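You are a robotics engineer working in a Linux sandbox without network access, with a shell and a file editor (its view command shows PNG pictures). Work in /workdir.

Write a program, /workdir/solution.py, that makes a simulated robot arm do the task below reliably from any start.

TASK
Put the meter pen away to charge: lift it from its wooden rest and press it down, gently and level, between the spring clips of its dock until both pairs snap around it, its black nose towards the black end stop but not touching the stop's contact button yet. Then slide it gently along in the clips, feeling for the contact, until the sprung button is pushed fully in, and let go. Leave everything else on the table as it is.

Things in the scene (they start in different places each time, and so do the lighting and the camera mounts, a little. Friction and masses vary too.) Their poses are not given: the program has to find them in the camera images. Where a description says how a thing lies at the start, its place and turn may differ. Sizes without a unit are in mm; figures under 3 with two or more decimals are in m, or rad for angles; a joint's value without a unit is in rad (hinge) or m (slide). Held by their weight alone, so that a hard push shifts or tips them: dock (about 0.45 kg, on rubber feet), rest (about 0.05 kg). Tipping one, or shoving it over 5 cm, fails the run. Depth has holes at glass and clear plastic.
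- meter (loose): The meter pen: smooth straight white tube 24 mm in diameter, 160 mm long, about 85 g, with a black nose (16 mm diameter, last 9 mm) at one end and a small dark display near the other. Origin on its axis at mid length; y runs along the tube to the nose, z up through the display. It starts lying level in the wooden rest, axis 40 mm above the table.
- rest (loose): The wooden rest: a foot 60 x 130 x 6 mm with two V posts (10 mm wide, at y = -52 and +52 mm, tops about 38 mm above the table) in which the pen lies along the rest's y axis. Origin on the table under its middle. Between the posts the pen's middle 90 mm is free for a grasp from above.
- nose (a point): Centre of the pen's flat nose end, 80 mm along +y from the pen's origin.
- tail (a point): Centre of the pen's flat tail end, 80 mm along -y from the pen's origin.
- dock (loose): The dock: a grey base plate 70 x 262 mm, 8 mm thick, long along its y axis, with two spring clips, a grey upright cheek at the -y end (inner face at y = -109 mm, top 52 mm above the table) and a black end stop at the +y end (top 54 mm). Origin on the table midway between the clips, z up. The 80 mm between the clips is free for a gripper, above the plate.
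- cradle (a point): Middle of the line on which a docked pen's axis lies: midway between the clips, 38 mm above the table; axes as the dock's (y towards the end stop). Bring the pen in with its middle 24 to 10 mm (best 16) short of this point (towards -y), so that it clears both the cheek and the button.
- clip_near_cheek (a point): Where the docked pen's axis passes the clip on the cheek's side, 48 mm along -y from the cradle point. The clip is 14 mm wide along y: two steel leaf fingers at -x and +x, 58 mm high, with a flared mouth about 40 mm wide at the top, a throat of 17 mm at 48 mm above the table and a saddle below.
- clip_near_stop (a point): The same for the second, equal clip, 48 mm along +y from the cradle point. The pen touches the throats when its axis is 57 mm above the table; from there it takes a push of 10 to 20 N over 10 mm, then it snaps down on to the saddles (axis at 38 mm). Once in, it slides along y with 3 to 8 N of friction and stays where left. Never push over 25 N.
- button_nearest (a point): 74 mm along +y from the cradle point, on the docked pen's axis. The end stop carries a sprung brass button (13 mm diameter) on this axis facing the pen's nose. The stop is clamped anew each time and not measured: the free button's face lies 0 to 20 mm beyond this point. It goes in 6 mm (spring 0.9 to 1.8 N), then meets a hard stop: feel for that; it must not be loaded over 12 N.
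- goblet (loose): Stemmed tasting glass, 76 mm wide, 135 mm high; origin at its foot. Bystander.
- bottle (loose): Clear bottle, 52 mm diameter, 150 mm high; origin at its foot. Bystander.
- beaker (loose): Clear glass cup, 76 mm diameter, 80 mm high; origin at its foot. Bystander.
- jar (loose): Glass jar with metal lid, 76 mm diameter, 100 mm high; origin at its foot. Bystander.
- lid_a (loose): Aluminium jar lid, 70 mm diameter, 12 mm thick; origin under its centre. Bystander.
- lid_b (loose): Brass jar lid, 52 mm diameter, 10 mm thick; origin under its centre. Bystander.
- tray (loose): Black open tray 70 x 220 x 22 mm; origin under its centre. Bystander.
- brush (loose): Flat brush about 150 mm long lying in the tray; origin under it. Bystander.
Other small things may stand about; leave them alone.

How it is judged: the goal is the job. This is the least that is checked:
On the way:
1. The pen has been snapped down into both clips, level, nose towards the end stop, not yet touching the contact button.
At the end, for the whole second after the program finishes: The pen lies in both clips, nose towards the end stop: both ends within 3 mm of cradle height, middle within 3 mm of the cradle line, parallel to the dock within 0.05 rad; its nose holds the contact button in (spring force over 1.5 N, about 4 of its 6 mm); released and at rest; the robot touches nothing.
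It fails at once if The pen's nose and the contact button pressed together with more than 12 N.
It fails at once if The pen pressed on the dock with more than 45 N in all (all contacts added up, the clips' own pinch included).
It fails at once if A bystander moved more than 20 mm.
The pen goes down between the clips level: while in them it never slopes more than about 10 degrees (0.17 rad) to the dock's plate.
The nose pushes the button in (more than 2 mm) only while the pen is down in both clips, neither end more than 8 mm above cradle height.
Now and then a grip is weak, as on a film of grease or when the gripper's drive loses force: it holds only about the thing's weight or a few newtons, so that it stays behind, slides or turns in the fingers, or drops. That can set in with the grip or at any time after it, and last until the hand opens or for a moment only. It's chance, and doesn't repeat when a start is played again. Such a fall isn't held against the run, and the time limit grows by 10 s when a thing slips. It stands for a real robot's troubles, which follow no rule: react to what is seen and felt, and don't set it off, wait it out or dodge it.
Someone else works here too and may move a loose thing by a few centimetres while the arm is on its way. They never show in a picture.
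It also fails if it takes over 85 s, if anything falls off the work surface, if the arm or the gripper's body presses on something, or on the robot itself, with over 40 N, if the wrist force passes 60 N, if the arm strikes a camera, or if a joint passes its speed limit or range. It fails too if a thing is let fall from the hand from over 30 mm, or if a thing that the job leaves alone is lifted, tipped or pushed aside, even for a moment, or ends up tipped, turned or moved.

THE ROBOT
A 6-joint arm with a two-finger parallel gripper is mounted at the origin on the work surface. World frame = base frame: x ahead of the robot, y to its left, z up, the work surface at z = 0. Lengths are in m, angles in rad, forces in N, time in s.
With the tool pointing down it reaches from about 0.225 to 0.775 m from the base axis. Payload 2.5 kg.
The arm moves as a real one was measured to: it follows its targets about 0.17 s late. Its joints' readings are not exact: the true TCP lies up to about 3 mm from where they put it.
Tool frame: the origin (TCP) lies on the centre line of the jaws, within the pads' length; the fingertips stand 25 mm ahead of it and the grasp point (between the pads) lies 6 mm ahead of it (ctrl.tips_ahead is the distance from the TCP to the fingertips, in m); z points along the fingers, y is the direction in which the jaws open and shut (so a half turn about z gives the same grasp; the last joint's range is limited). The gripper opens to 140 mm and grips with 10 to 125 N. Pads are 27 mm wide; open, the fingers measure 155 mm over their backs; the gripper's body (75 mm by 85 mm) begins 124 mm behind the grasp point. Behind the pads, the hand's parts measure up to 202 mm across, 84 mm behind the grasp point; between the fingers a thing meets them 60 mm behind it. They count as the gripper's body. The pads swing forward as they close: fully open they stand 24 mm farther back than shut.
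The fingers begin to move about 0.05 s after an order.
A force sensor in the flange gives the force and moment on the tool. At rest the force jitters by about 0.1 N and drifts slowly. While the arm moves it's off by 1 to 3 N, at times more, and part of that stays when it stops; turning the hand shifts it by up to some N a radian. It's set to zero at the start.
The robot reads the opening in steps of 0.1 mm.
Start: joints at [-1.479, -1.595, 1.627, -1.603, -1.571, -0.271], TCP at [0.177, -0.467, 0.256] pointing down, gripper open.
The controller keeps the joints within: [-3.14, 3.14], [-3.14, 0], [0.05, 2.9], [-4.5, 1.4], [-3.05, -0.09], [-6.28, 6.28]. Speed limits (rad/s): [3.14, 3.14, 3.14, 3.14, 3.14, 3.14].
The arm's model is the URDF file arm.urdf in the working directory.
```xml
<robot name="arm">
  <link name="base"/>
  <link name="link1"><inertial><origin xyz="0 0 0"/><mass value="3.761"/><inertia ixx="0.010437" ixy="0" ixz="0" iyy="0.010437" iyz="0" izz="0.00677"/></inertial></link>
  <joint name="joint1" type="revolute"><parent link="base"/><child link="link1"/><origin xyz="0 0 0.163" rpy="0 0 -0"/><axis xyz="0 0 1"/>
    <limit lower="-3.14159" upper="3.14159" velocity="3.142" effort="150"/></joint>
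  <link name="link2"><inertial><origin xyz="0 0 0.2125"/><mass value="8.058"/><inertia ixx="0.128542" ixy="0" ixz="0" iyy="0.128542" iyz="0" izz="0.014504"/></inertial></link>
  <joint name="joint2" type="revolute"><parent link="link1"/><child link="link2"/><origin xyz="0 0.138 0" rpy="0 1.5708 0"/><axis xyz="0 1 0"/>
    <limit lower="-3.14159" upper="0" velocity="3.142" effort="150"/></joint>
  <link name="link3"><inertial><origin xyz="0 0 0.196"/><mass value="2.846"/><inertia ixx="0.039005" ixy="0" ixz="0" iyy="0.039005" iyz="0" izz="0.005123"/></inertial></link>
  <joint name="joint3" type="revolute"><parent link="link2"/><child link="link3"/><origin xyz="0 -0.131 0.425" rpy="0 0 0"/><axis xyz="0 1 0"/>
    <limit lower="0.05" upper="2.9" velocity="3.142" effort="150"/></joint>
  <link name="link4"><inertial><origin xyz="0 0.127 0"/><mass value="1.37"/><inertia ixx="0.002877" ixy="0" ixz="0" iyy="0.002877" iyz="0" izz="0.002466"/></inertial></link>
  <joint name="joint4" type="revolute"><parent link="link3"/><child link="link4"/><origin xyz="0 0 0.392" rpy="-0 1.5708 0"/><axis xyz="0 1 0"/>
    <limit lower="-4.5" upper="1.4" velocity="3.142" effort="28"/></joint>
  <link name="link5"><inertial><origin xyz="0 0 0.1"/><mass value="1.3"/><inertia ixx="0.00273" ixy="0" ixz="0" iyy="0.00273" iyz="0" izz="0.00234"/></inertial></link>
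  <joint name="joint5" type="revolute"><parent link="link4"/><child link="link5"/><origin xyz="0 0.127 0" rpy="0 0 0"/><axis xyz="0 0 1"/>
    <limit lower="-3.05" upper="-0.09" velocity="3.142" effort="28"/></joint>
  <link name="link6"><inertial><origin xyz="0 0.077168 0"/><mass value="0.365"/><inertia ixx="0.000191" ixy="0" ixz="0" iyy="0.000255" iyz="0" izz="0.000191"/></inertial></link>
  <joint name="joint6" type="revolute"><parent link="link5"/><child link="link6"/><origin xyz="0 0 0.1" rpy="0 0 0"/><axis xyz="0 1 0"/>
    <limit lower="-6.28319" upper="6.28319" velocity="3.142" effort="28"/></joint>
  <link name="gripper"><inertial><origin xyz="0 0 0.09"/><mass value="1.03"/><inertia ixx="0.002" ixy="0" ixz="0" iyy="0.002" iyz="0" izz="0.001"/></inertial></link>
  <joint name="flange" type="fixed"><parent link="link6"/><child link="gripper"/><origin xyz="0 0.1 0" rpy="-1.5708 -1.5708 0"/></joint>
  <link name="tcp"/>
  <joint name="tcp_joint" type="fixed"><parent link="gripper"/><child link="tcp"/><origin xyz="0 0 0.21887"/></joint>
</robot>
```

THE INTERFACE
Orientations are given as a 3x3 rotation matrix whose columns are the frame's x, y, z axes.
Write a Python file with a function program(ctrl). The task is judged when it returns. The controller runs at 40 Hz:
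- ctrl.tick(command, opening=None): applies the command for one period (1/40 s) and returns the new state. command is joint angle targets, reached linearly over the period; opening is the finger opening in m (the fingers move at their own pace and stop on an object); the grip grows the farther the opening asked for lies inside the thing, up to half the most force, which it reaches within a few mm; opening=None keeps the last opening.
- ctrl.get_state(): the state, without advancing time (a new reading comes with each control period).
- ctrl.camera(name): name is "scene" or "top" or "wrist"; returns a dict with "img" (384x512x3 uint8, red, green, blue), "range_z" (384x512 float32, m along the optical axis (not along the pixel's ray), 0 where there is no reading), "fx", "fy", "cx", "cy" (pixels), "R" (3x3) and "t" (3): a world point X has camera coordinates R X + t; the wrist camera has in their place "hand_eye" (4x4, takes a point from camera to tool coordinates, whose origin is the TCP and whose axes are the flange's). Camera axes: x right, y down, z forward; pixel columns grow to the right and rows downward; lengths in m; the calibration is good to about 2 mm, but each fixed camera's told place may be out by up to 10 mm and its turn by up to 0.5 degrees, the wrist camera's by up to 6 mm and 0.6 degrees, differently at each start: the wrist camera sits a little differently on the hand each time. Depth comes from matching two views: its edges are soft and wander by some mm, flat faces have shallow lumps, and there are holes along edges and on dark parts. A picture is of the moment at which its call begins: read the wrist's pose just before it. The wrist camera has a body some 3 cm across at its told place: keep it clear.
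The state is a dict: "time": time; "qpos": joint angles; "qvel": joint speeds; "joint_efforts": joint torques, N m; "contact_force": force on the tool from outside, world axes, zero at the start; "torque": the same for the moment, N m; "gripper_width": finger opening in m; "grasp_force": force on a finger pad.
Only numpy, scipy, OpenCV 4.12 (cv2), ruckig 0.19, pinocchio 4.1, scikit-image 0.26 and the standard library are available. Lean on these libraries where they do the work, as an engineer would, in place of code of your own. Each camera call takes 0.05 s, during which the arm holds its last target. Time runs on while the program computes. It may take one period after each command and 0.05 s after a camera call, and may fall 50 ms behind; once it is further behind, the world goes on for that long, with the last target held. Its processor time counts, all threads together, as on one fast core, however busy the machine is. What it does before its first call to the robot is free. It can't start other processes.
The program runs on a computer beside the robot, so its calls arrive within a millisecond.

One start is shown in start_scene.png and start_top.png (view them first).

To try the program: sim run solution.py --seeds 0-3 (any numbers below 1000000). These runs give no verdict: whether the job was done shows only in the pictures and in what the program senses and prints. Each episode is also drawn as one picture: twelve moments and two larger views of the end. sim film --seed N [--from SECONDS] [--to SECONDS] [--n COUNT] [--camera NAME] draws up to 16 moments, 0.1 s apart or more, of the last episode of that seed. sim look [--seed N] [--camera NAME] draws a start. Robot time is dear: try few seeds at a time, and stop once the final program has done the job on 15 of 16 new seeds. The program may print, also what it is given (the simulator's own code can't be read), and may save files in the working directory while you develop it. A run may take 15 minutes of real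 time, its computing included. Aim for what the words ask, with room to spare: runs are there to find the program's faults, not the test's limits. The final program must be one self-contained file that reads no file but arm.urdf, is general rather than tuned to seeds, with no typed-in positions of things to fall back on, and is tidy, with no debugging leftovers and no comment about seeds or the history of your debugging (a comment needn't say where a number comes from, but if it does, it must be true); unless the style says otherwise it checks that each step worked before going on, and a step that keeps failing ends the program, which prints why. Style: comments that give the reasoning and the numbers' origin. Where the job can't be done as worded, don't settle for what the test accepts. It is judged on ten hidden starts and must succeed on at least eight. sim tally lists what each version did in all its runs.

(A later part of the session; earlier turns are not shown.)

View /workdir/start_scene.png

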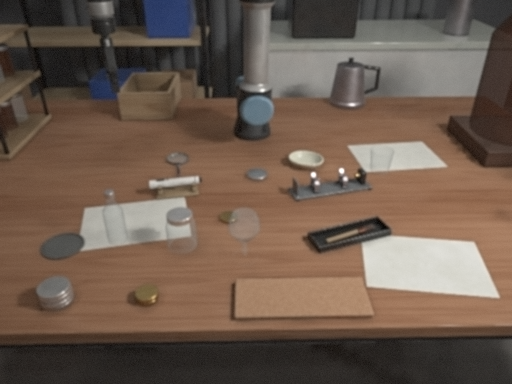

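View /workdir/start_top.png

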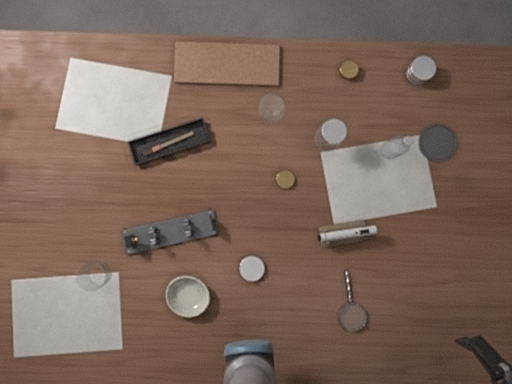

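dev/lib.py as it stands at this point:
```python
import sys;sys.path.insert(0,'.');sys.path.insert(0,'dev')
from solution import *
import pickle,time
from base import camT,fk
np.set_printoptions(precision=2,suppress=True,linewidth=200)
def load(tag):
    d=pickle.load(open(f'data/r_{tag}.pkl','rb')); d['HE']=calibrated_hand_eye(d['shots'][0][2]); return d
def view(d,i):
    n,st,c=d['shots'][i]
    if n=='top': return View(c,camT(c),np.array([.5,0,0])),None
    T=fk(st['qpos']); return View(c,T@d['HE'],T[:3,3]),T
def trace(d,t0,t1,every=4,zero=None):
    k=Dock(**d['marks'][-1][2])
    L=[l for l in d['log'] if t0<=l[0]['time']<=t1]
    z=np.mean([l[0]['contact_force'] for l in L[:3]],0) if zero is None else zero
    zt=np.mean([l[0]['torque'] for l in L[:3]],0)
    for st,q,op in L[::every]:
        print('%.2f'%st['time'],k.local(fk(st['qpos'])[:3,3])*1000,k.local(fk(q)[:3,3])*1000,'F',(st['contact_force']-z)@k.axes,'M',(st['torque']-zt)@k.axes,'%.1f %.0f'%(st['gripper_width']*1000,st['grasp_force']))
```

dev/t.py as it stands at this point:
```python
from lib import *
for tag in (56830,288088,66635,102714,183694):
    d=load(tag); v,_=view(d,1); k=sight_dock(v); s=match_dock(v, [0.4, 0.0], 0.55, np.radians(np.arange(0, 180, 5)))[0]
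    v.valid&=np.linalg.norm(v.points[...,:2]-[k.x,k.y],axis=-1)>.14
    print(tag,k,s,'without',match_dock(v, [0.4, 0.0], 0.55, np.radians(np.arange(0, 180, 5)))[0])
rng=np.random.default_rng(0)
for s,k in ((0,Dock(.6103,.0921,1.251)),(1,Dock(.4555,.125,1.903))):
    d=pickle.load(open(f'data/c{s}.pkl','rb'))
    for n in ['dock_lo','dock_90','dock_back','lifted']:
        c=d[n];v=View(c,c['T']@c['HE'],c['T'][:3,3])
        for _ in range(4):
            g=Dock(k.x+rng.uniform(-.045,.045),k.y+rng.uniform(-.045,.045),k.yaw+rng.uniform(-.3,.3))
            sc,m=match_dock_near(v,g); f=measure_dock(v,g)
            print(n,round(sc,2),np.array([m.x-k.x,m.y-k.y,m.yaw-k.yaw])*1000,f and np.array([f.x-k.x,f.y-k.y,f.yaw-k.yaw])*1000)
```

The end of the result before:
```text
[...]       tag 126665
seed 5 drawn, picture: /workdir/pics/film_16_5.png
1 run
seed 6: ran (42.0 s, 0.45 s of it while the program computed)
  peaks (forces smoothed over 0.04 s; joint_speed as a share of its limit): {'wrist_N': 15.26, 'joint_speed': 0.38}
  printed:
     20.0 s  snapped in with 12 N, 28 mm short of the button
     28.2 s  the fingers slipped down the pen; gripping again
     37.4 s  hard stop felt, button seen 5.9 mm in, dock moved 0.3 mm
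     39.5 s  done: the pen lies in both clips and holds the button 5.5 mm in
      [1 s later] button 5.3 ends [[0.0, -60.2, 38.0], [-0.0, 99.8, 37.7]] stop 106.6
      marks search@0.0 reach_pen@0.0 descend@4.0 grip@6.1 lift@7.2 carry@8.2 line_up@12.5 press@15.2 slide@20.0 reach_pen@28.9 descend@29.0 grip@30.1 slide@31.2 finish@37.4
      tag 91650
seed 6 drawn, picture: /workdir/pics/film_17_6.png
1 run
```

```bash
cd /workdir; cat > dev/l.py <<'E'
from lib import *
d=load(sys.argv[1]); t0,t1=float(sys.argv[2]),float(sys.argv[3])
k=Dock(**d['marks'][-1][2])
for i,(n,st,c) in enumerate(d['shots']):
    if not t0<=st['time']<=t1: continue
    v,T=view(d,i)
    if T is not None:
        p=measure_pen(v,T[2,3]+.06); kk=fit_dock(v,k)
        print(i,'%.2f'%st['time'],'tcp',k.local(T[:3,3])*1000,'pen',p and (kk or k).local(p.ends).ravel()*1000,'hand',p and p.seen_from(T).ends.ravel()*1000,kk and np.array([kk.x,kk.y,kk.yaw,kk.stop_y])*1000)
    else: print(i,'top',sight_pen(v))
if len(sys.argv)>4: trace(d,float(sys.argv[4]),float(sys.argv[5]),int(sys.argv[6]))
E
python3 dev/l.py 183694 11 70 30 36 6; python3 dev/l.py 126665 17 25 17.8 23.2 6; sim film --seed 4 --from 11 --to 23 --camera top
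```

View /workdir/pics/film_15_4.png

```text
7 12.84 tcp [  35.32 -110.78  105.03] pen None hand None None
8 13.82 tcp [  35.32 -110.78  119.96] pen None hand None None
9 top Pen(centre=array([0.66, 0.03, 0.01]), axis=array([-0.47, -0.88, -0.  ]))
10 17.17 tcp [ 144.81 -201.44  120.11] pen [ 133.93 -279.57   11.66  164.27 -122.47   11.46] hand [-78.63   6.31 108.46  81.31   1.91 108.65] None
11 18.14 tcp [ 149.67 -197.98  100.04] pen [ 134.42 -279.6    11.57  164.22 -122.4    11.48] hand [-82.92   0.51  88.56  77.08  -0.05  88.46] None
12 20.57 tcp [ 149.88 -198.05   29.37] pen [ 134.3  -279.68   11.67  164.68 -122.59   11.48] hand [-83.09  -0.1   17.76  76.91   0.49  17.85] None
13 22.69 tcp [ 149.99 -198.03   41.59] pen [ 134.46 -279.77   23.53  164.33 -122.58   23.32] hand [-83.19  -0.04  18.12  76.81   0.04  18.23] None
14 27.67 tcp [ -0.64  -6.95 104.94] pen [  0.05 -89.42  87.06  -1.86  70.56  86.86] hand [-83.12  -0.49  17.85  76.88  -0.03  18.12] [ 573.19  258.43 1297.87   97.36]
15 27.74 tcp [ -0.62  -6.96 104.92] pen [  0.76 -89.6   86.9   -2.11  70.38  87.03] hand [-83.15  -0.2   17.98  76.85  -0.39  17.93] [ 573.01  258.63 1295.86   97.48]
16 28.62 tcp [  0.28 -12.49 102.87] pen [  0.26 -95.22  85.15  -0.06  64.78  84.7 ] hand [-83.06  -0.13  17.74  76.94  -0.29  18.14] [ 573.23  258.74 1295.83   96.84]
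17 29.72 tcp [  0.11 -12.35  81.88] pen [ -0.61 -94.67  63.6    0.07  65.33  63.95] hand [-83.16  -0.14  18.08  76.84  -0.14  18.12] [ 573.32  258.23 1298.93   97.59]
18 31.79 tcp [  0.11 -12.34  76.33] pen [ -0.02 -94.67  57.09   0.08  65.33  57.15] hand [-83.04   0.32  19.02  76.96  -0.13  19.38] [ 573.31  258.39 1298.12   97.29]
19 31.87 tcp [  0.1  -12.34  76.32] pen [  0.06 -94.78  56.93  -0.15  65.22  57.22] hand [-83.04   0.25  19.17  76.96  -0.47  19.3 ] [ 573.2   258.51 1297.95   97.15]
20 33.22 tcp [ -0.02 -12.33  63.1 ] pen [ -0.07 -95.    57.07   0.3   65.    57.08] hand [-83.11  -0.08   6.03  76.89   0.34   6.02] [ 573.2   258.64 1298.95   97.51]
21 35.74 tcp [  0.09 -12.29  56.21] pen [  0.31 -94.86  56.99  -0.01  65.14  57.35] hand [-83.04  -0.02  -0.77  76.96  -0.13  -1.14] [ 573.08  258.63 1297.86   97.71]
22 36.61 tcp [  0.14 -12.27  56.39] pen [  0.09 -94.9   56.99   0.48  65.1   56.94] hand [-83.11  -0.36  -0.6   76.89   0.3   -0.55] [ 573.04  258.64 1297.57   98.7 ]
23 36.68 tcp [  0.15 -12.26  56.39] pen [  0.47 -95.02  56.86   0.03  64.98  57.03] hand [-83.17   0.13  -0.48  76.83  -0.1   -0.64] [ 573.13  258.69 1297.96   98.85]
24 37.83 tcp [  0.16 -12.43  62.94] pen [  0.2  -94.76  57.03   0.18  65.24  57.1 ] hand [-82.89  -0.26   5.9   77.11   0.32   5.84] [ 573.2   258.51 1296.89   97.29]
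25 42.86 tcp [ -0.17 -12.59  43.85] pen [  0.24 -95.01  37.07   0.23  64.99  37.28] hand [-83.04  -0.59   6.79  76.96  -0.02   6.56] [ 572.5   258.65 1296.99   98.9 ]
26 51.86 tcp [ 0.09 14.48 43.65] pen [  0.44 -68.26  36.86  -0.35  91.74  37.29] hand [-83.03  -0.05   6.88  76.97  -0.32   6.28] [ 573.08  258.82 1296.68   98.12]
27 53.98 tcp [-0.85 15.19 99.97] pen [ -0.38 -67.7   37.71  -0.08  92.3   37.74] hand [-83.74   0.36  62.26  76.26   1.18  62.23] [ 573.21  258.21 1297.46  100.  ]
28 54.31 tcp [-0.86 15.17 99.99] pen [ -0.01 -67.78  37.7    0.13  92.22  37.68] hand [-83.71   0.7   62.29  76.29   1.21  62.31] [ 573.13  258.33 1298.43   97.87]
29 54.38 tcp [ -0.85  15.18 100.  ] pen [ -0.04 -67.78  37.87  -0.52  92.22  37.7 ] hand [-83.76   0.74  62.13  76.24   0.88  62.29] [ 573.29  258.24 1296.85   99.99]
30 56.53 tcp [-0.06 14.43 43.8 ] pen [  0.24 -68.31  37.12  -0.13  91.69  37.39] hand [-83.04   0.07   6.69  76.96   0.19   6.41] [ 573.21  258.78 1296.74   97.86]
31 61.76 tcp [ 0.12 14.97 42.87] pen [ -0.31 -68.32  37.09   0.12  91.68  37.24] hand [-83.28  -0.39   5.89  76.72  -0.08   5.52] [ 573.31  259.06 1299.72   98.  ]
32 63.88 tcp [-0.78 15.82 99.96] pen [ -0.6  -68.18  37.86   0.11  91.81  37.62] hand [-84.18   0.35  62.11  75.81   1.18  62.34] [ 573.48  258.83 1299.03   98.75]
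33 64.96 tcp [ -0.79  15.83 100.  ] pen [ -0.06 -67.99  37.67  -0.24  92.01  37.81] hand [-83.99   0.59  62.32  76.01   0.81  62.19] [ 573.3   258.88 1297.29   98.7 ]
30.02 [  0.12 -12.35  81.85] [  0.18 -12.32  81.55] F [0.03 0.09 0.02] M [-0.01 -0.01 -0.  ] 20.1 61
30.17 [  0.13 -12.35  81.36] [  0.18 -12.32  80.35] F [0.09 0.1  0.05] M [-0.01 -0.    0.01] 20.1 61
30.32 [  0.12 -12.35  80.31] [  0.18 -12.32  79.15] F [ 0.36  0.77 -0.08] M [ 0.03 -0.02  0.01] 20.1 61
30.47 [  0.11 -12.35  79.13] [  0.18 -12.32  77.95] F [ 0.68  0.87 -0.27] M [ 0.02 -0.02 -0.  ] 20.1 61
30.62 [  0.12 -12.35  77.93] [  0.18 -12.32  76.75] F [0.22 0.75 0.25] M [ 0.   -0.02 -0.  ] 20.1 61
30.77 [  0.11 -12.35  76.73] [  0.18 -12.32  75.55] F [0.66 0.65 0.26] M [ 0.02 -0.03 -0.  ] 20.1 61
30.92 [  0.07 -12.38  75.82] [  0.11 -12.34  76.32] F [ 0.23  0.27 -0.35] M [ 0.01 -0.    0.  ] 20.1 61
31.07 [  0.07 -12.37  76.12] [  0.11 -12.34  76.32] F [ 0.16  0.22 -0.23] M [ 0.01 -0.01  0.01] 20.1 61
31.22 [  0.07 -12.35  76.24] [  0.11 -12.34  76.32] F [0.39 0.31 1.03] M [-0.   -0.02  0.02] 25.8 0
31.37 [  0.12 -12.35  76.32] [  0.11 -12.34  76.32] F [0.22 0.11 0.85] M [-0.   -0.02  0.  ] 34.7 0
31.52 [  0.1  -12.34  76.31] [  0.11 -12.34  76.32] F [0.23 0.14 0.84] M [ 0.   -0.02  0.  ] 43.7 0
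31.67 [  0.11 -12.35  76.33] [  0.11 -12.34  76.32] F [0.39 0.18 0.77] M [-0.01 -0.01  0.  ] 50.0 0
31.87 [  0.1  -12.34  76.32] [  0.11 -12.34  76.32] F [0.41 0.03 0.76] M [ 0.   -0.01 -0.  ] 50.0 0
32.12 [  0.11 -12.34  76.32] [  0.11 -12.34  76.32] F [0.22 0.11 0.73] M [-0.   -0.01  0.02] 50.0 0
32.27 [  0.11 -12.34  76.32] [  0.11 -12.34  76.07] F [0.38 0.16 0.73] M [-0.02 -0.02  0.  ] 50.0 0
32.42 [  0.12 -12.32  75.76] [  0.07 -12.34  72.85] F [0.3  0.09 0.88] M [ 0.   -0.02  0.01] 50.0 0
32.57 [  0.12 -12.3   72.64] [  0.02 -12.34  67.09] F [0.51 0.23 1.23] M [ 0.01 -0.02  0.01] 50.0 0
32.72 [  0.01 -12.33  67.58] [ -0.01 -12.34  63.46] F [0.86 0.55 1.42] M [-0.   -0.03  0.01] 50.0 0
32.87 [ -0.04 -12.36  64.21] [ -0.02 -12.34  63.08] F [-0.26  0.16  0.97] M [ 0. -0. -0.] 50.0 0
33.02 [ -0.03 -12.34  63.29] [ -0.02 -12.34  63.08] F [0.27 0.1  1.17] M [ 0.   -0.02  0.01] 50.0 0
33.17 [ -0.02 -12.33  63.12] [ -0.02 -12.34  63.08] F [0.26 0.24 1.21] M [ 0.02 -0.03 -0.01] 50.0 0
33.37 [ -0.02 -12.34  63.08] [ -0.02 -12.34  63.08] F [0.46 0.08 1.26] M [ 0.01 -0.01  0.03] 50.0 0
33.52 [ -0.01 -12.33  63.08] [ -0.02 -12.34  63.08] F [0.21 0.02 1.3 ] M [-0.   -0.02  0.01] 50.0 0
33.67 [ -0.01 -12.34  63.08] [ -0.02 -12.34  63.08] F [0.34 0.19 1.31] M [-0.   -0.02  0.  ] 43.0 0
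33.82 [ -0.01 -12.33  63.08] [ -0.02 -12.34  63.08] F [ 0.3  -0.12  1.19] M [-0.01 -0.03  0.01] 34.2 0
33.97 [ -0.02 -12.34  63.08] [ -0.02 -12.34  63.08] F [0.41 0.02 1.24] M [-0.01 -0.03  0.01] 25.4 0
34.12 [  0.18 -12.32  63.34] [ -0.02 -12.34  63.08] F [ 0.61 -0.18  3.74] M [-0.12 -0.06 -0.11] 21.0 61
34.27 [  0.12 -12.31  63.25] [ -0.02 -12.34  63.08] F [1.04 0.41 1.97] M [ 0.07 -0.2  -0.05] 22.6 25
34.42 [  0.12 -12.3   63.2 ] [ -0.02 -12.34  62.55] F [0.85 0.25 2.57] M [ 0.03 -0.13 -0.07] 22.9 21
34.57 [  0.15 -12.27  62.75] [ -0.02 -12.34  61.5 ] F [0.17 0.11 3.51] M [ 0.   -0.01 -0.06] 22.9 21
34.72 [  0.14 -12.26  61.79] [ -0.02 -12.34  60.45] F [0.14 0.08 3.67] M [ 0.   -0.01 -0.06] 22.9 21
34.87 [  0.14 -12.26  60.77] [ -0.02 -12.34  59.4 ] F [0.37 0.14 3.17] M [ 0.   -0.01 -0.07] 22.9 21
35.02 [  0.14 -12.27  59.7 ] [ -0.02 -12.34  58.35] F [0.48 0.44 3.58] M [-0.   -0.01 -0.05] 23.0 21
35.17 [  0.14 -12.27  58.66] [ -0.02 -12.34  57.3 ] F [-0.    0.26  3.78] M [-0.    0.01 -0.08] 23.0 21
35.32 [  0.14 -12.27  57.61] [ -0.02 -12.34  56.25] F [0.52 0.13 3.42] M [-0.01  0.   -0.06] 23.0 21
35.47 [  0.14 -12.27  56.56] [ -0.02 -12.34  55.2 ] F [0.28 0.16 3.24] M [ 0.02  0.02 -0.07] 23.0 21
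35.62 [  0.14 -12.26  56.06] [  0.14 -12.26  56.39] F [0.42 0.42 1.18] M [ 0.04 -0.07 -0.07] 23.0 21
35.91 [  0.1  -12.28  56.29] [  0.14 -12.26  56.39] F [0.15 0.27 0.17] M [ 0.01 -0.05 -0.02] 23.0 21
10 17.70 tcp [ -0.11 -12.06  70.03] pen [ -0.03 -95.28  63.97  -0.08  64.72  63.78] hand [-83.3   -0.56   6.12  76.7    0.39   6.2 ] [ 529.55  316.55 1431.34   86.95]
11 23.07 tcp [ -0.52 -11.9   43.74] pen [ -0.85 -92.69  30.49  -0.1   64.13  62.26] hand [-80.77  -0.82  13.28  76.02   0.72 -18.55] [ 529.59  316.65 1432.58   86.03]
12 23.90 tcp [ -0.55 -11.93  43.72] pen [ -0.77 -92.57  30.52  -0.19  64.27  62.16] hand [-80.58  -0.48  13.25  76.23   0.71 -18.48] [ 529.72  316.67 1433.67   85.95]
13 23.98 tcp [ -0.56 -11.92  43.72] pen [ -0.53 -92.58  30.77   0.03  64.33  62.06] hand [-80.69  -0.45  13.    76.19   0.88 -18.39] [ 529.58  316.6  1432.73   86.08]
17.80 [ -0.11 -12.05  70.02] [ -0.04 -12.02  70.12] F [ 0.06 -0.08 -0.15] M [-0. -0.  0.] 21.0 61
17.95 [ -0.1  -12.05  70.02] [ -0.04 -12.02  70.12] F [ 0.2  -0.01 -0.06] M [ 0.01 -0.02  0.  ] 21.0 61
18.10 [ -0.1  -12.05  69.81] [ -0.04 -12.02  69.07] F [ 0.04 -0.02 -0.01] M [-0.01 -0.    0.  ] 21.0 61
18.25 [ -0.11 -12.04  69.  ] [ -0.04 -12.02  68.02] F [ 0.07 -0.15 -0.01] M [-0.03  0.    0.01] 23.7 5
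18.40 [ -0.11 -12.06  67.98] [ -0.04 -12.02  66.97] F [-0.15  0.14  0.5 ] M [-0.01  0.02 -0.  ] 23.8 4
18.55 [ -0.11 -12.05  66.94] [ -0.04 -12.02  65.92] F [0.25 0.28 0.25] M [-0.01  0.   -0.02] 23.8 4
18.70 [ -0.11 -12.06  65.88] [ -0.04 -12.02  64.87] F [0.04 0.37 0.5 ] M [-0.    0.04 -0.01] 23.8 4
18.85 [ -0.11 -12.05  64.84] [ -0.04 -12.02  63.82] F [0.14 0.06 0.38] M [-0.02  0.   -0.01] 23.8 4
19.00 [ -0.1  -12.06  63.78] [ -0.04 -12.02  62.77] F [0.01 0.05 0.43] M [-0.02  0.01 -0.02] 23.8 4
19.15 [ -0.17 -11.95  62.97] [ -0.09 -12.02  61.72] F [-2.91 -0.45  6.14] M [-0.19  0.9  -0.02] 23.8 4
19.30 [ -0.07 -11.92  62.16] [ -0.22 -12.02  60.67] F [-2.22 -0.68  7.92] M [-0.29  0.78 -0.02] 23.8 4
19.45 [  0.01 -11.89  61.31] [ -0.3  -12.02  59.62] F [-1.53 -0.92  9.49] M [-0.33  0.63 -0.  ] 23.8 5
19.60 [ -0.01 -11.87  60.33] [ -0.35 -12.02  58.57] F [-1.2  -0.82  9.85] M [-0.28  0.57 -0.02] 23.8 5
19.75 [ -0.01 -11.84  59.35] [ -0.39 -12.02  57.52] F [-0.85 -0.76 10.62] M [-0.31  0.55 -0.  ] 23.8 5
19.90 [ -0.02 -11.85  58.33] [ -0.42 -12.02  56.47] F [-1.45 -0.94 10.43] M [-0.32  0.55 -0.04] 23.8 5
20.05 [ -0.03 -11.84  57.32] [ -0.47 -12.02  55.42] F [-1.58 -0.99 10.65] M [-0.33  0.52 -0.01] 23.8 5
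20.20 [ -0.05 -11.83  56.28] [ -0.53 -12.02  54.37] F [-1.44 -0.73 10.99] M [-0.32  0.51 -0.03] 23.8 5
20.35 [ -0.09 -11.83  55.24] [ -0.57 -12.02  53.32] F [-1.29 -1.05 10.75] M [-0.31  0.48 -0.02] 23.8 5
20.50 [ -0.11 -11.82  54.22] [ -0.62 -12.02  52.27] F [-0.81 -0.81 10.73] M [-0.3   0.41 -0.02] 23.8 5
20.65 [ -0.16 -11.78  53.15] [ -0.63 -12.02  51.22] F [-0.59 -0.71 10.5 ] M [-0.16  0.36 -0.01] 23.8 5
20.80 [ -0.16 -11.74  52.13] [ -0.65 -12.02  50.17] F [-1.16 -0.38 10.81] M [-0.12  0.36 -0.02] 23.8 5
20.95 [ -0.15 -11.74  51.11] [ -0.68 -12.02  49.12] F [-0.72 -0.34 11.06] M [-0.07  0.34 -0.03] 23.8 5
21.10 [ -0.18 -11.75  50.05] [ -0.7  -12.02  48.07] F [-0.65 -0.28 10.84] M [-0.08  0.3  -0.02] 23.8 5
21.25 [ -0.27 -11.78  48.88] [ -0.7  -12.02  47.02] F [ 0.01 -0.27  9.53] M [-0.05  0.22  0.  ] 23.8 5
21.40 [ -0.33 -11.8   47.72] [ -0.7  -12.02  46.09] F [0.09 0.45 7.25] M [ 0.05  0.12 -0.06] 23.8 5
21.55 [ -0.48 -11.86  46.64] [ -0.7  -12.02  45.79] F [0.7  0.59 4.06] M [ 0.21 -0.08 -0.02] 23.8 5
21.70 [ -0.5  -11.91  46.14] [ -0.7  -12.02  45.49] F [0.69 0.1  3.85] M [ 0.06 -0.08 -0.03] 23.8 5
21.85 [ -0.76 -12.01  45.45] [ -0.69 -12.02  45.19] F [ 0.88  0.53 -1.83] M [ 0.07 -0.2  -0.  ] 23.8 4
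22.00 [ -0.75 -12.06  45.07] [ -0.68 -12.02  44.89] F [ 0.72  0.31 -0.18] M [ 0.03 -0.12  0.  ] 23.8 4
22.15 [ -0.7  -12.04  44.85] [ -0.67 -12.02  44.59] F [0.39 0.62 1.21] M [-0.   -0.04 -0.01] 23.8 5
22.30 [ -0.66 -12.    44.63] [ -0.67 -12.02  44.29] F [0.46 1.   1.35] M [ 0.07 -0.03 -0.01] 23.8 5
22.45 [ -0.66 -11.97  44.34] [ -0.67 -12.02  43.99] F [0.49 0.96 1.49] M [ 0.11 -0.07 -0.02] 23.8 5
22.60 [ -0.63 -11.95  44.06] [ -0.67 -12.02  43.69] F [0.38 0.96 1.82] M [ 0.14 -0.08 -0.  ] 23.8 5
22.75 [ -0.59 -11.94  43.82] [ -0.67 -12.02  43.39] F [0.46 0.96 2.33] M [ 0.12 -0.08 -0.04] 23.8 5
22.90 [ -0.52 -11.92  43.65] [ -0.56 -11.92  43.72] F [0.23 0.64 3.33] M [ 0.05  0.01 -0.04] 23.8 5
23.05 [ -0.52 -11.9   43.74] [ -0.56 -11.92  43.72] F [0.2  0.65 1.9 ] M [ 0.05 -0.03 -0.04] 23.8 5
picture: /workdir/pics/part_1_4.png
```

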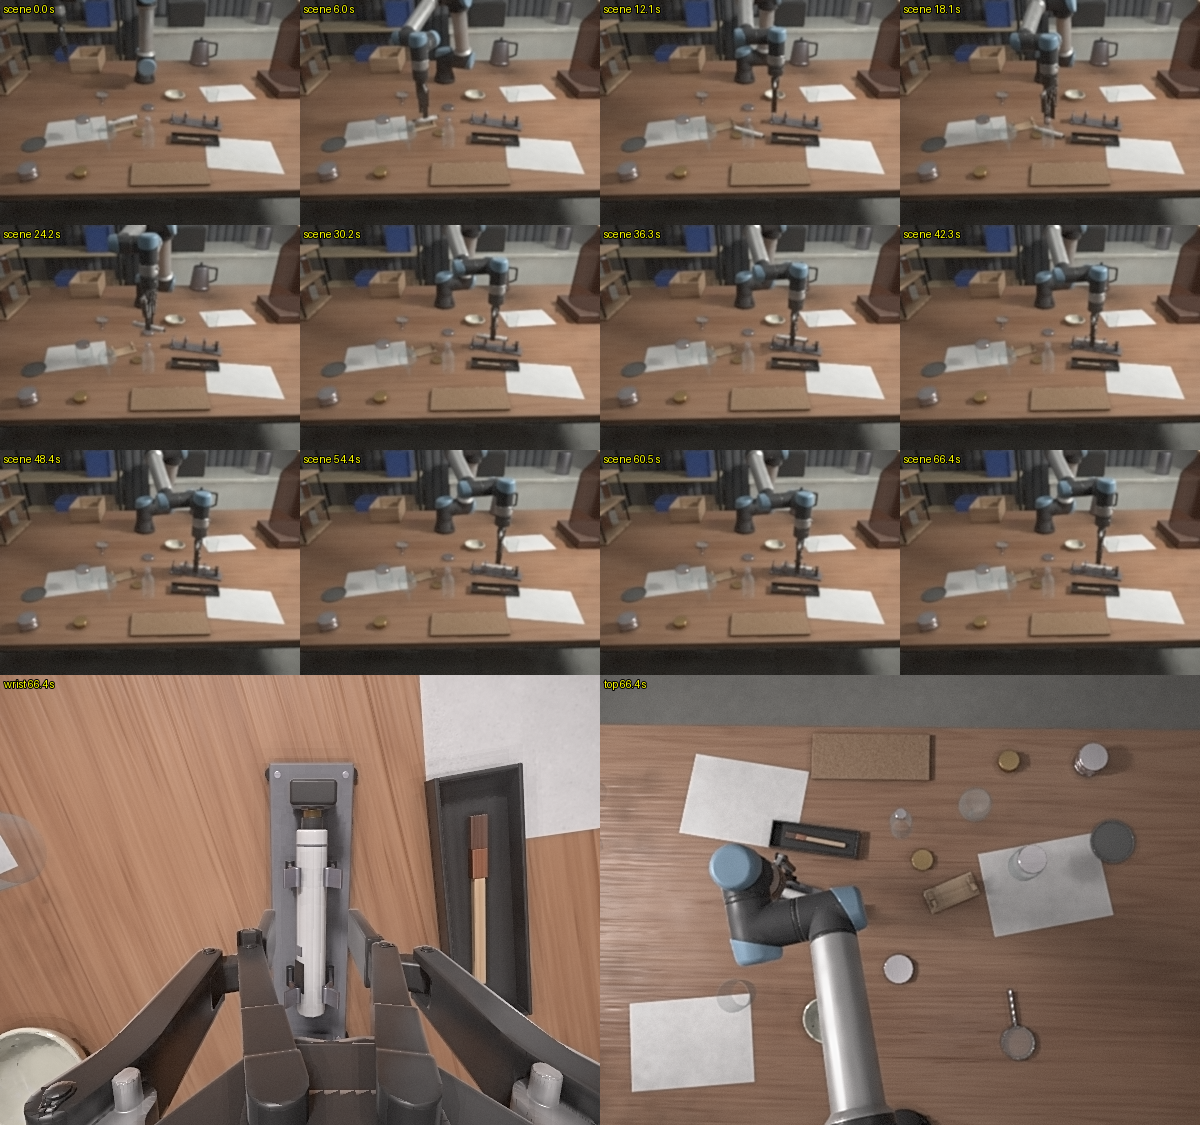

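```bash
cd /workdir; cat > dev/t.py <<'E'
from lib import *
for tag in (56830,288088,66635,102714,183694,91650,126665):
    d=load(tag); k=Dock(**d['marks'][-1][2]); R=[]
    for i,(n,st,c) in enumerate(d['shots']):
        if n=='top' or st['time']<11: continue
        v,T=view(d,i); p=measure_pen(v,T[2,3]+.06); kk=fit_dock(v,k)
        if kk is None or p is None: continue
        x,y,z=kk.local(v.points[below_hand(v)]).T
        stop = (np.abs(x) < 0.014) & (y > 0.083) & (y < PLATE_ENDS[1]) & (np.abs(z - 0.054) < 0.003)
        f,b=np.percentile(y[stop],[2,98])
        ys=f+np.arange(-.007,.0021,.0002); red,blue=v.rgb[...,0],v.rgb[...,2]
        def prof(im): return np.mean([v.sample(np.array([kk.world(x,y,.042) for y in ys]),im)[0] for x in np.linspace(-.003,.003,5)],0)
        pr=prof((red-blue)/(red+blue+20)); hi=np.median(pr[5:15]);lo=np.median(pr[-8:]); area=ys[10]+np.sum(np.clip((pr[10:]-lo)/(hi-lo),0,1))*.0002
        R.append([st['time']/1000,T[2,3],kk.local(p.nose)[1],f,(f+b)/2,kk.stop_y,area])
    R=np.array(R)*1000; print(tag);print(R[:,:3].T); print((R[:,3:]-R[:,2].max()).T)
E
python3 dev/t.py
```

```text
56830
[[ 12.02  13.04  14.21  19.61  29.41  29.48  30.51  33.03]
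 [104.89  92.28  71.17  44.56  44.2   44.22  43.47  43.71]
 [ 71.07  64.78  64.71  64.19  96.43  96.46  96.24  96.43]]
[[ 8.08  7.73  7.59  6.94  8.3   8.22  7.87  8.29]
 [16.04 15.71 15.56 15.21 16.37 16.32 15.89 16.24]
 [ 6.68  5.13  5.99  4.94  6.1   6.02  5.47  6.09]
 [ 6.13  6.3   5.79  5.25  6.11  5.95  5.84  6.59]]
288088
[[ 11.85  13.02  14.12  19.22  27.12  29.25  30.32]
 [104.92  90.42  69.4   43.44  43.16  99.96 100.  ]
 [ 79.79  65.02  65.34  65.05  85.54  85.81  85.55]]
[[ 8.83  7.95  8.43  8.47  8.32  8.75  8.53]
 [16.47 16.04 16.41 16.17 16.69 16.79 16.3 ]
 [ 6.83  6.55  7.03  6.87  6.12  6.35  6.13]
 [ 6.2   5.83  6.45  6.29  6.03  6.6   6.4 ]]
66635
[[ 12.37  13.44  14.61  19.68  29.03  31.16  32.23]
 [104.89  91.15  70.21  44.19  44.05  99.96  99.99]
 [ 73.31  65.05  64.47  64.41  91.94  92.07  92.04]]
[[ 7.84  8.    7.41  7.23  7.78  8.16  7.96]
 [15.87 15.92 15.45 15.49 16.   16.34 16.15]
 [ 5.04  5.4   6.21  5.03  5.58  6.56  5.96]
 [ 6.17  5.91  5.65  5.69  5.75  6.08  5.78]]
102714
[[ 12.34  13.59  14.69  19.67  27.32  29.44  30.52]
 [104.9   91.03  70.11  44.34  44.1   99.97 100.01]
 [ 36.77  65.25  64.87  64.95  81.51  81.37  81.45]]
[[ 7.22  7.83  7.62  7.55  8.04  8.46  8.59]
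 [15.42 15.92 15.93 15.84 16.06 16.49 16.61]
 [ 5.42  7.43  5.62  5.55  6.04  6.06  6.19]
 [ 5.36  5.98  5.91  5.84  6.1   6.26  6.31]]
183694
[[ 27.67  27.74  28.62  29.72  31.79  31.87  33.22  35.74  36.61  36.68  37.83  42.86  51.86  53.98  54.31  54.38  56.53  61.76  63.88  64.96]
 [104.94 104.92 102.87  81.88  76.33  76.32  63.1   56.21  56.39  56.39  62.94  43.85  43.65  99.97  99.99 100.    43.8   42.87  99.96 100.  ]
 [ 70.56  70.38  64.78  65.33  65.33  65.22  65.    65.14  65.1   64.98  65.24  64.99  91.74  92.3   92.22  92.22  91.69  91.68  91.81  92.01]]
[[ 7.66  7.18  6.94  7.69  7.39  7.45  7.42  7.42  7.6   7.35  7.39  7.81  7.82  7.7   7.57  8.29  7.76  7.51  7.65  7.6 ]
 [15.92 15.42 15.26 15.76 15.47 15.47 15.62 15.61 15.74 15.49 15.63 15.71 15.62 15.85 15.49 16.09 15.57 15.47 15.78 15.77]
 [ 5.06  5.18  4.54  5.29  4.99  4.85  5.22  5.42  6.4   6.55  4.99  6.61  5.82  7.7   5.57  7.69  5.56  5.71  6.45  6.4 ]
 [ 5.55  5.26  5.06  5.78  5.02  5.01  5.61  6.08  5.82  5.72  5.7   5.92  5.43  6.3   6.2   6.25  5.27  5.3   6.04  6.07]]
91650
[[ 12.57  12.64  13.64  14.82  20.01  28.88  28.96  30.07  37.39  39.52  40.59]
 [104.86 104.87  91.43  70.54  44.54  41.07  41.06  43.7   43.74  99.96 100.01]
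 [ 65.32  65.09  64.9   65.47  64.7   93.67  93.54  93.62  99.68  99.66  99.77]]
[[ 7.44  7.29  7.27  7.51  7.4   8.26  8.08  8.32  8.22  8.55  8.86]
 [15.57 15.44 15.5  15.78 15.54 16.31 16.3  16.32 16.41 16.61 16.82]
 [ 6.84  6.29  4.87  5.71  5.4   6.06  5.68  6.52  6.22  6.55  6.86]
 [ 5.81  5.53  5.53  6.14  5.43  5.97  5.8   6.16  6.32  6.66  6.91]]
126665
[[ 15.45  15.53  16.52  17.7   23.07  23.9   23.98  25.2   26.57  27.38  27.45  28.48  29.85  30.65  30.77  31.8   33.17  34.02  34.1   35.12  36.5   37.3   37.38  38.4   39.77  41.52]
 [104.95 104.92  91.03  70.03  43.74  43.72  43.72  52.99  53.2   53.16  53.16  52.89  53.1   53.05  53.04  52.9   53.13  53.06  53.06  52.87  53.11  53.04  53.05  52.99  53.08  53.08]
 [ 66.75  66.6   65.06  64.72  64.13  64.27  64.33  64.04  64.37  64.35  64.2   64.18  64.34  64.19  64.2   64.    64.2   64.27  64.14  64.08  64.29  64.13  64.27  64.26  64.19  64.33]]
[[21.91 21.87 22.16 21.8  21.49 21.6  21.53 21.3  21.72 21.59 21.54 21.52 21.64 21.53 21.59 21.55 21.64 21.6  21.64 21.36 21.64 21.5  21.51 21.58 21.62 21.69]
 [30.09 30.01 30.23 29.79 29.63 29.68 29.72 29.57 29.79 29.81 29.61 29.42 29.92 29.54 29.77 29.6  29.67 29.62 29.84 29.48 29.58 29.78 29.71 29.75 29.66 29.64]
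 [19.51 19.47 18.96 20.2  19.29 19.2  19.33 20.1  19.12 18.99 18.94 19.12 19.04 18.93 18.99 19.35 19.04 19.   18.84 18.96 19.04 19.3  19.11 18.98 19.02 18.89]
 [20.38 20.36 20.22 20.06 20.03 19.9  20.   19.37 19.79 19.75 19.62 19.32 19.69 19.41 19.52 19.41 19.73 19.82 19.81 19.18 19.5  19.39 19.44 19.53 19.57 19.89]]
```

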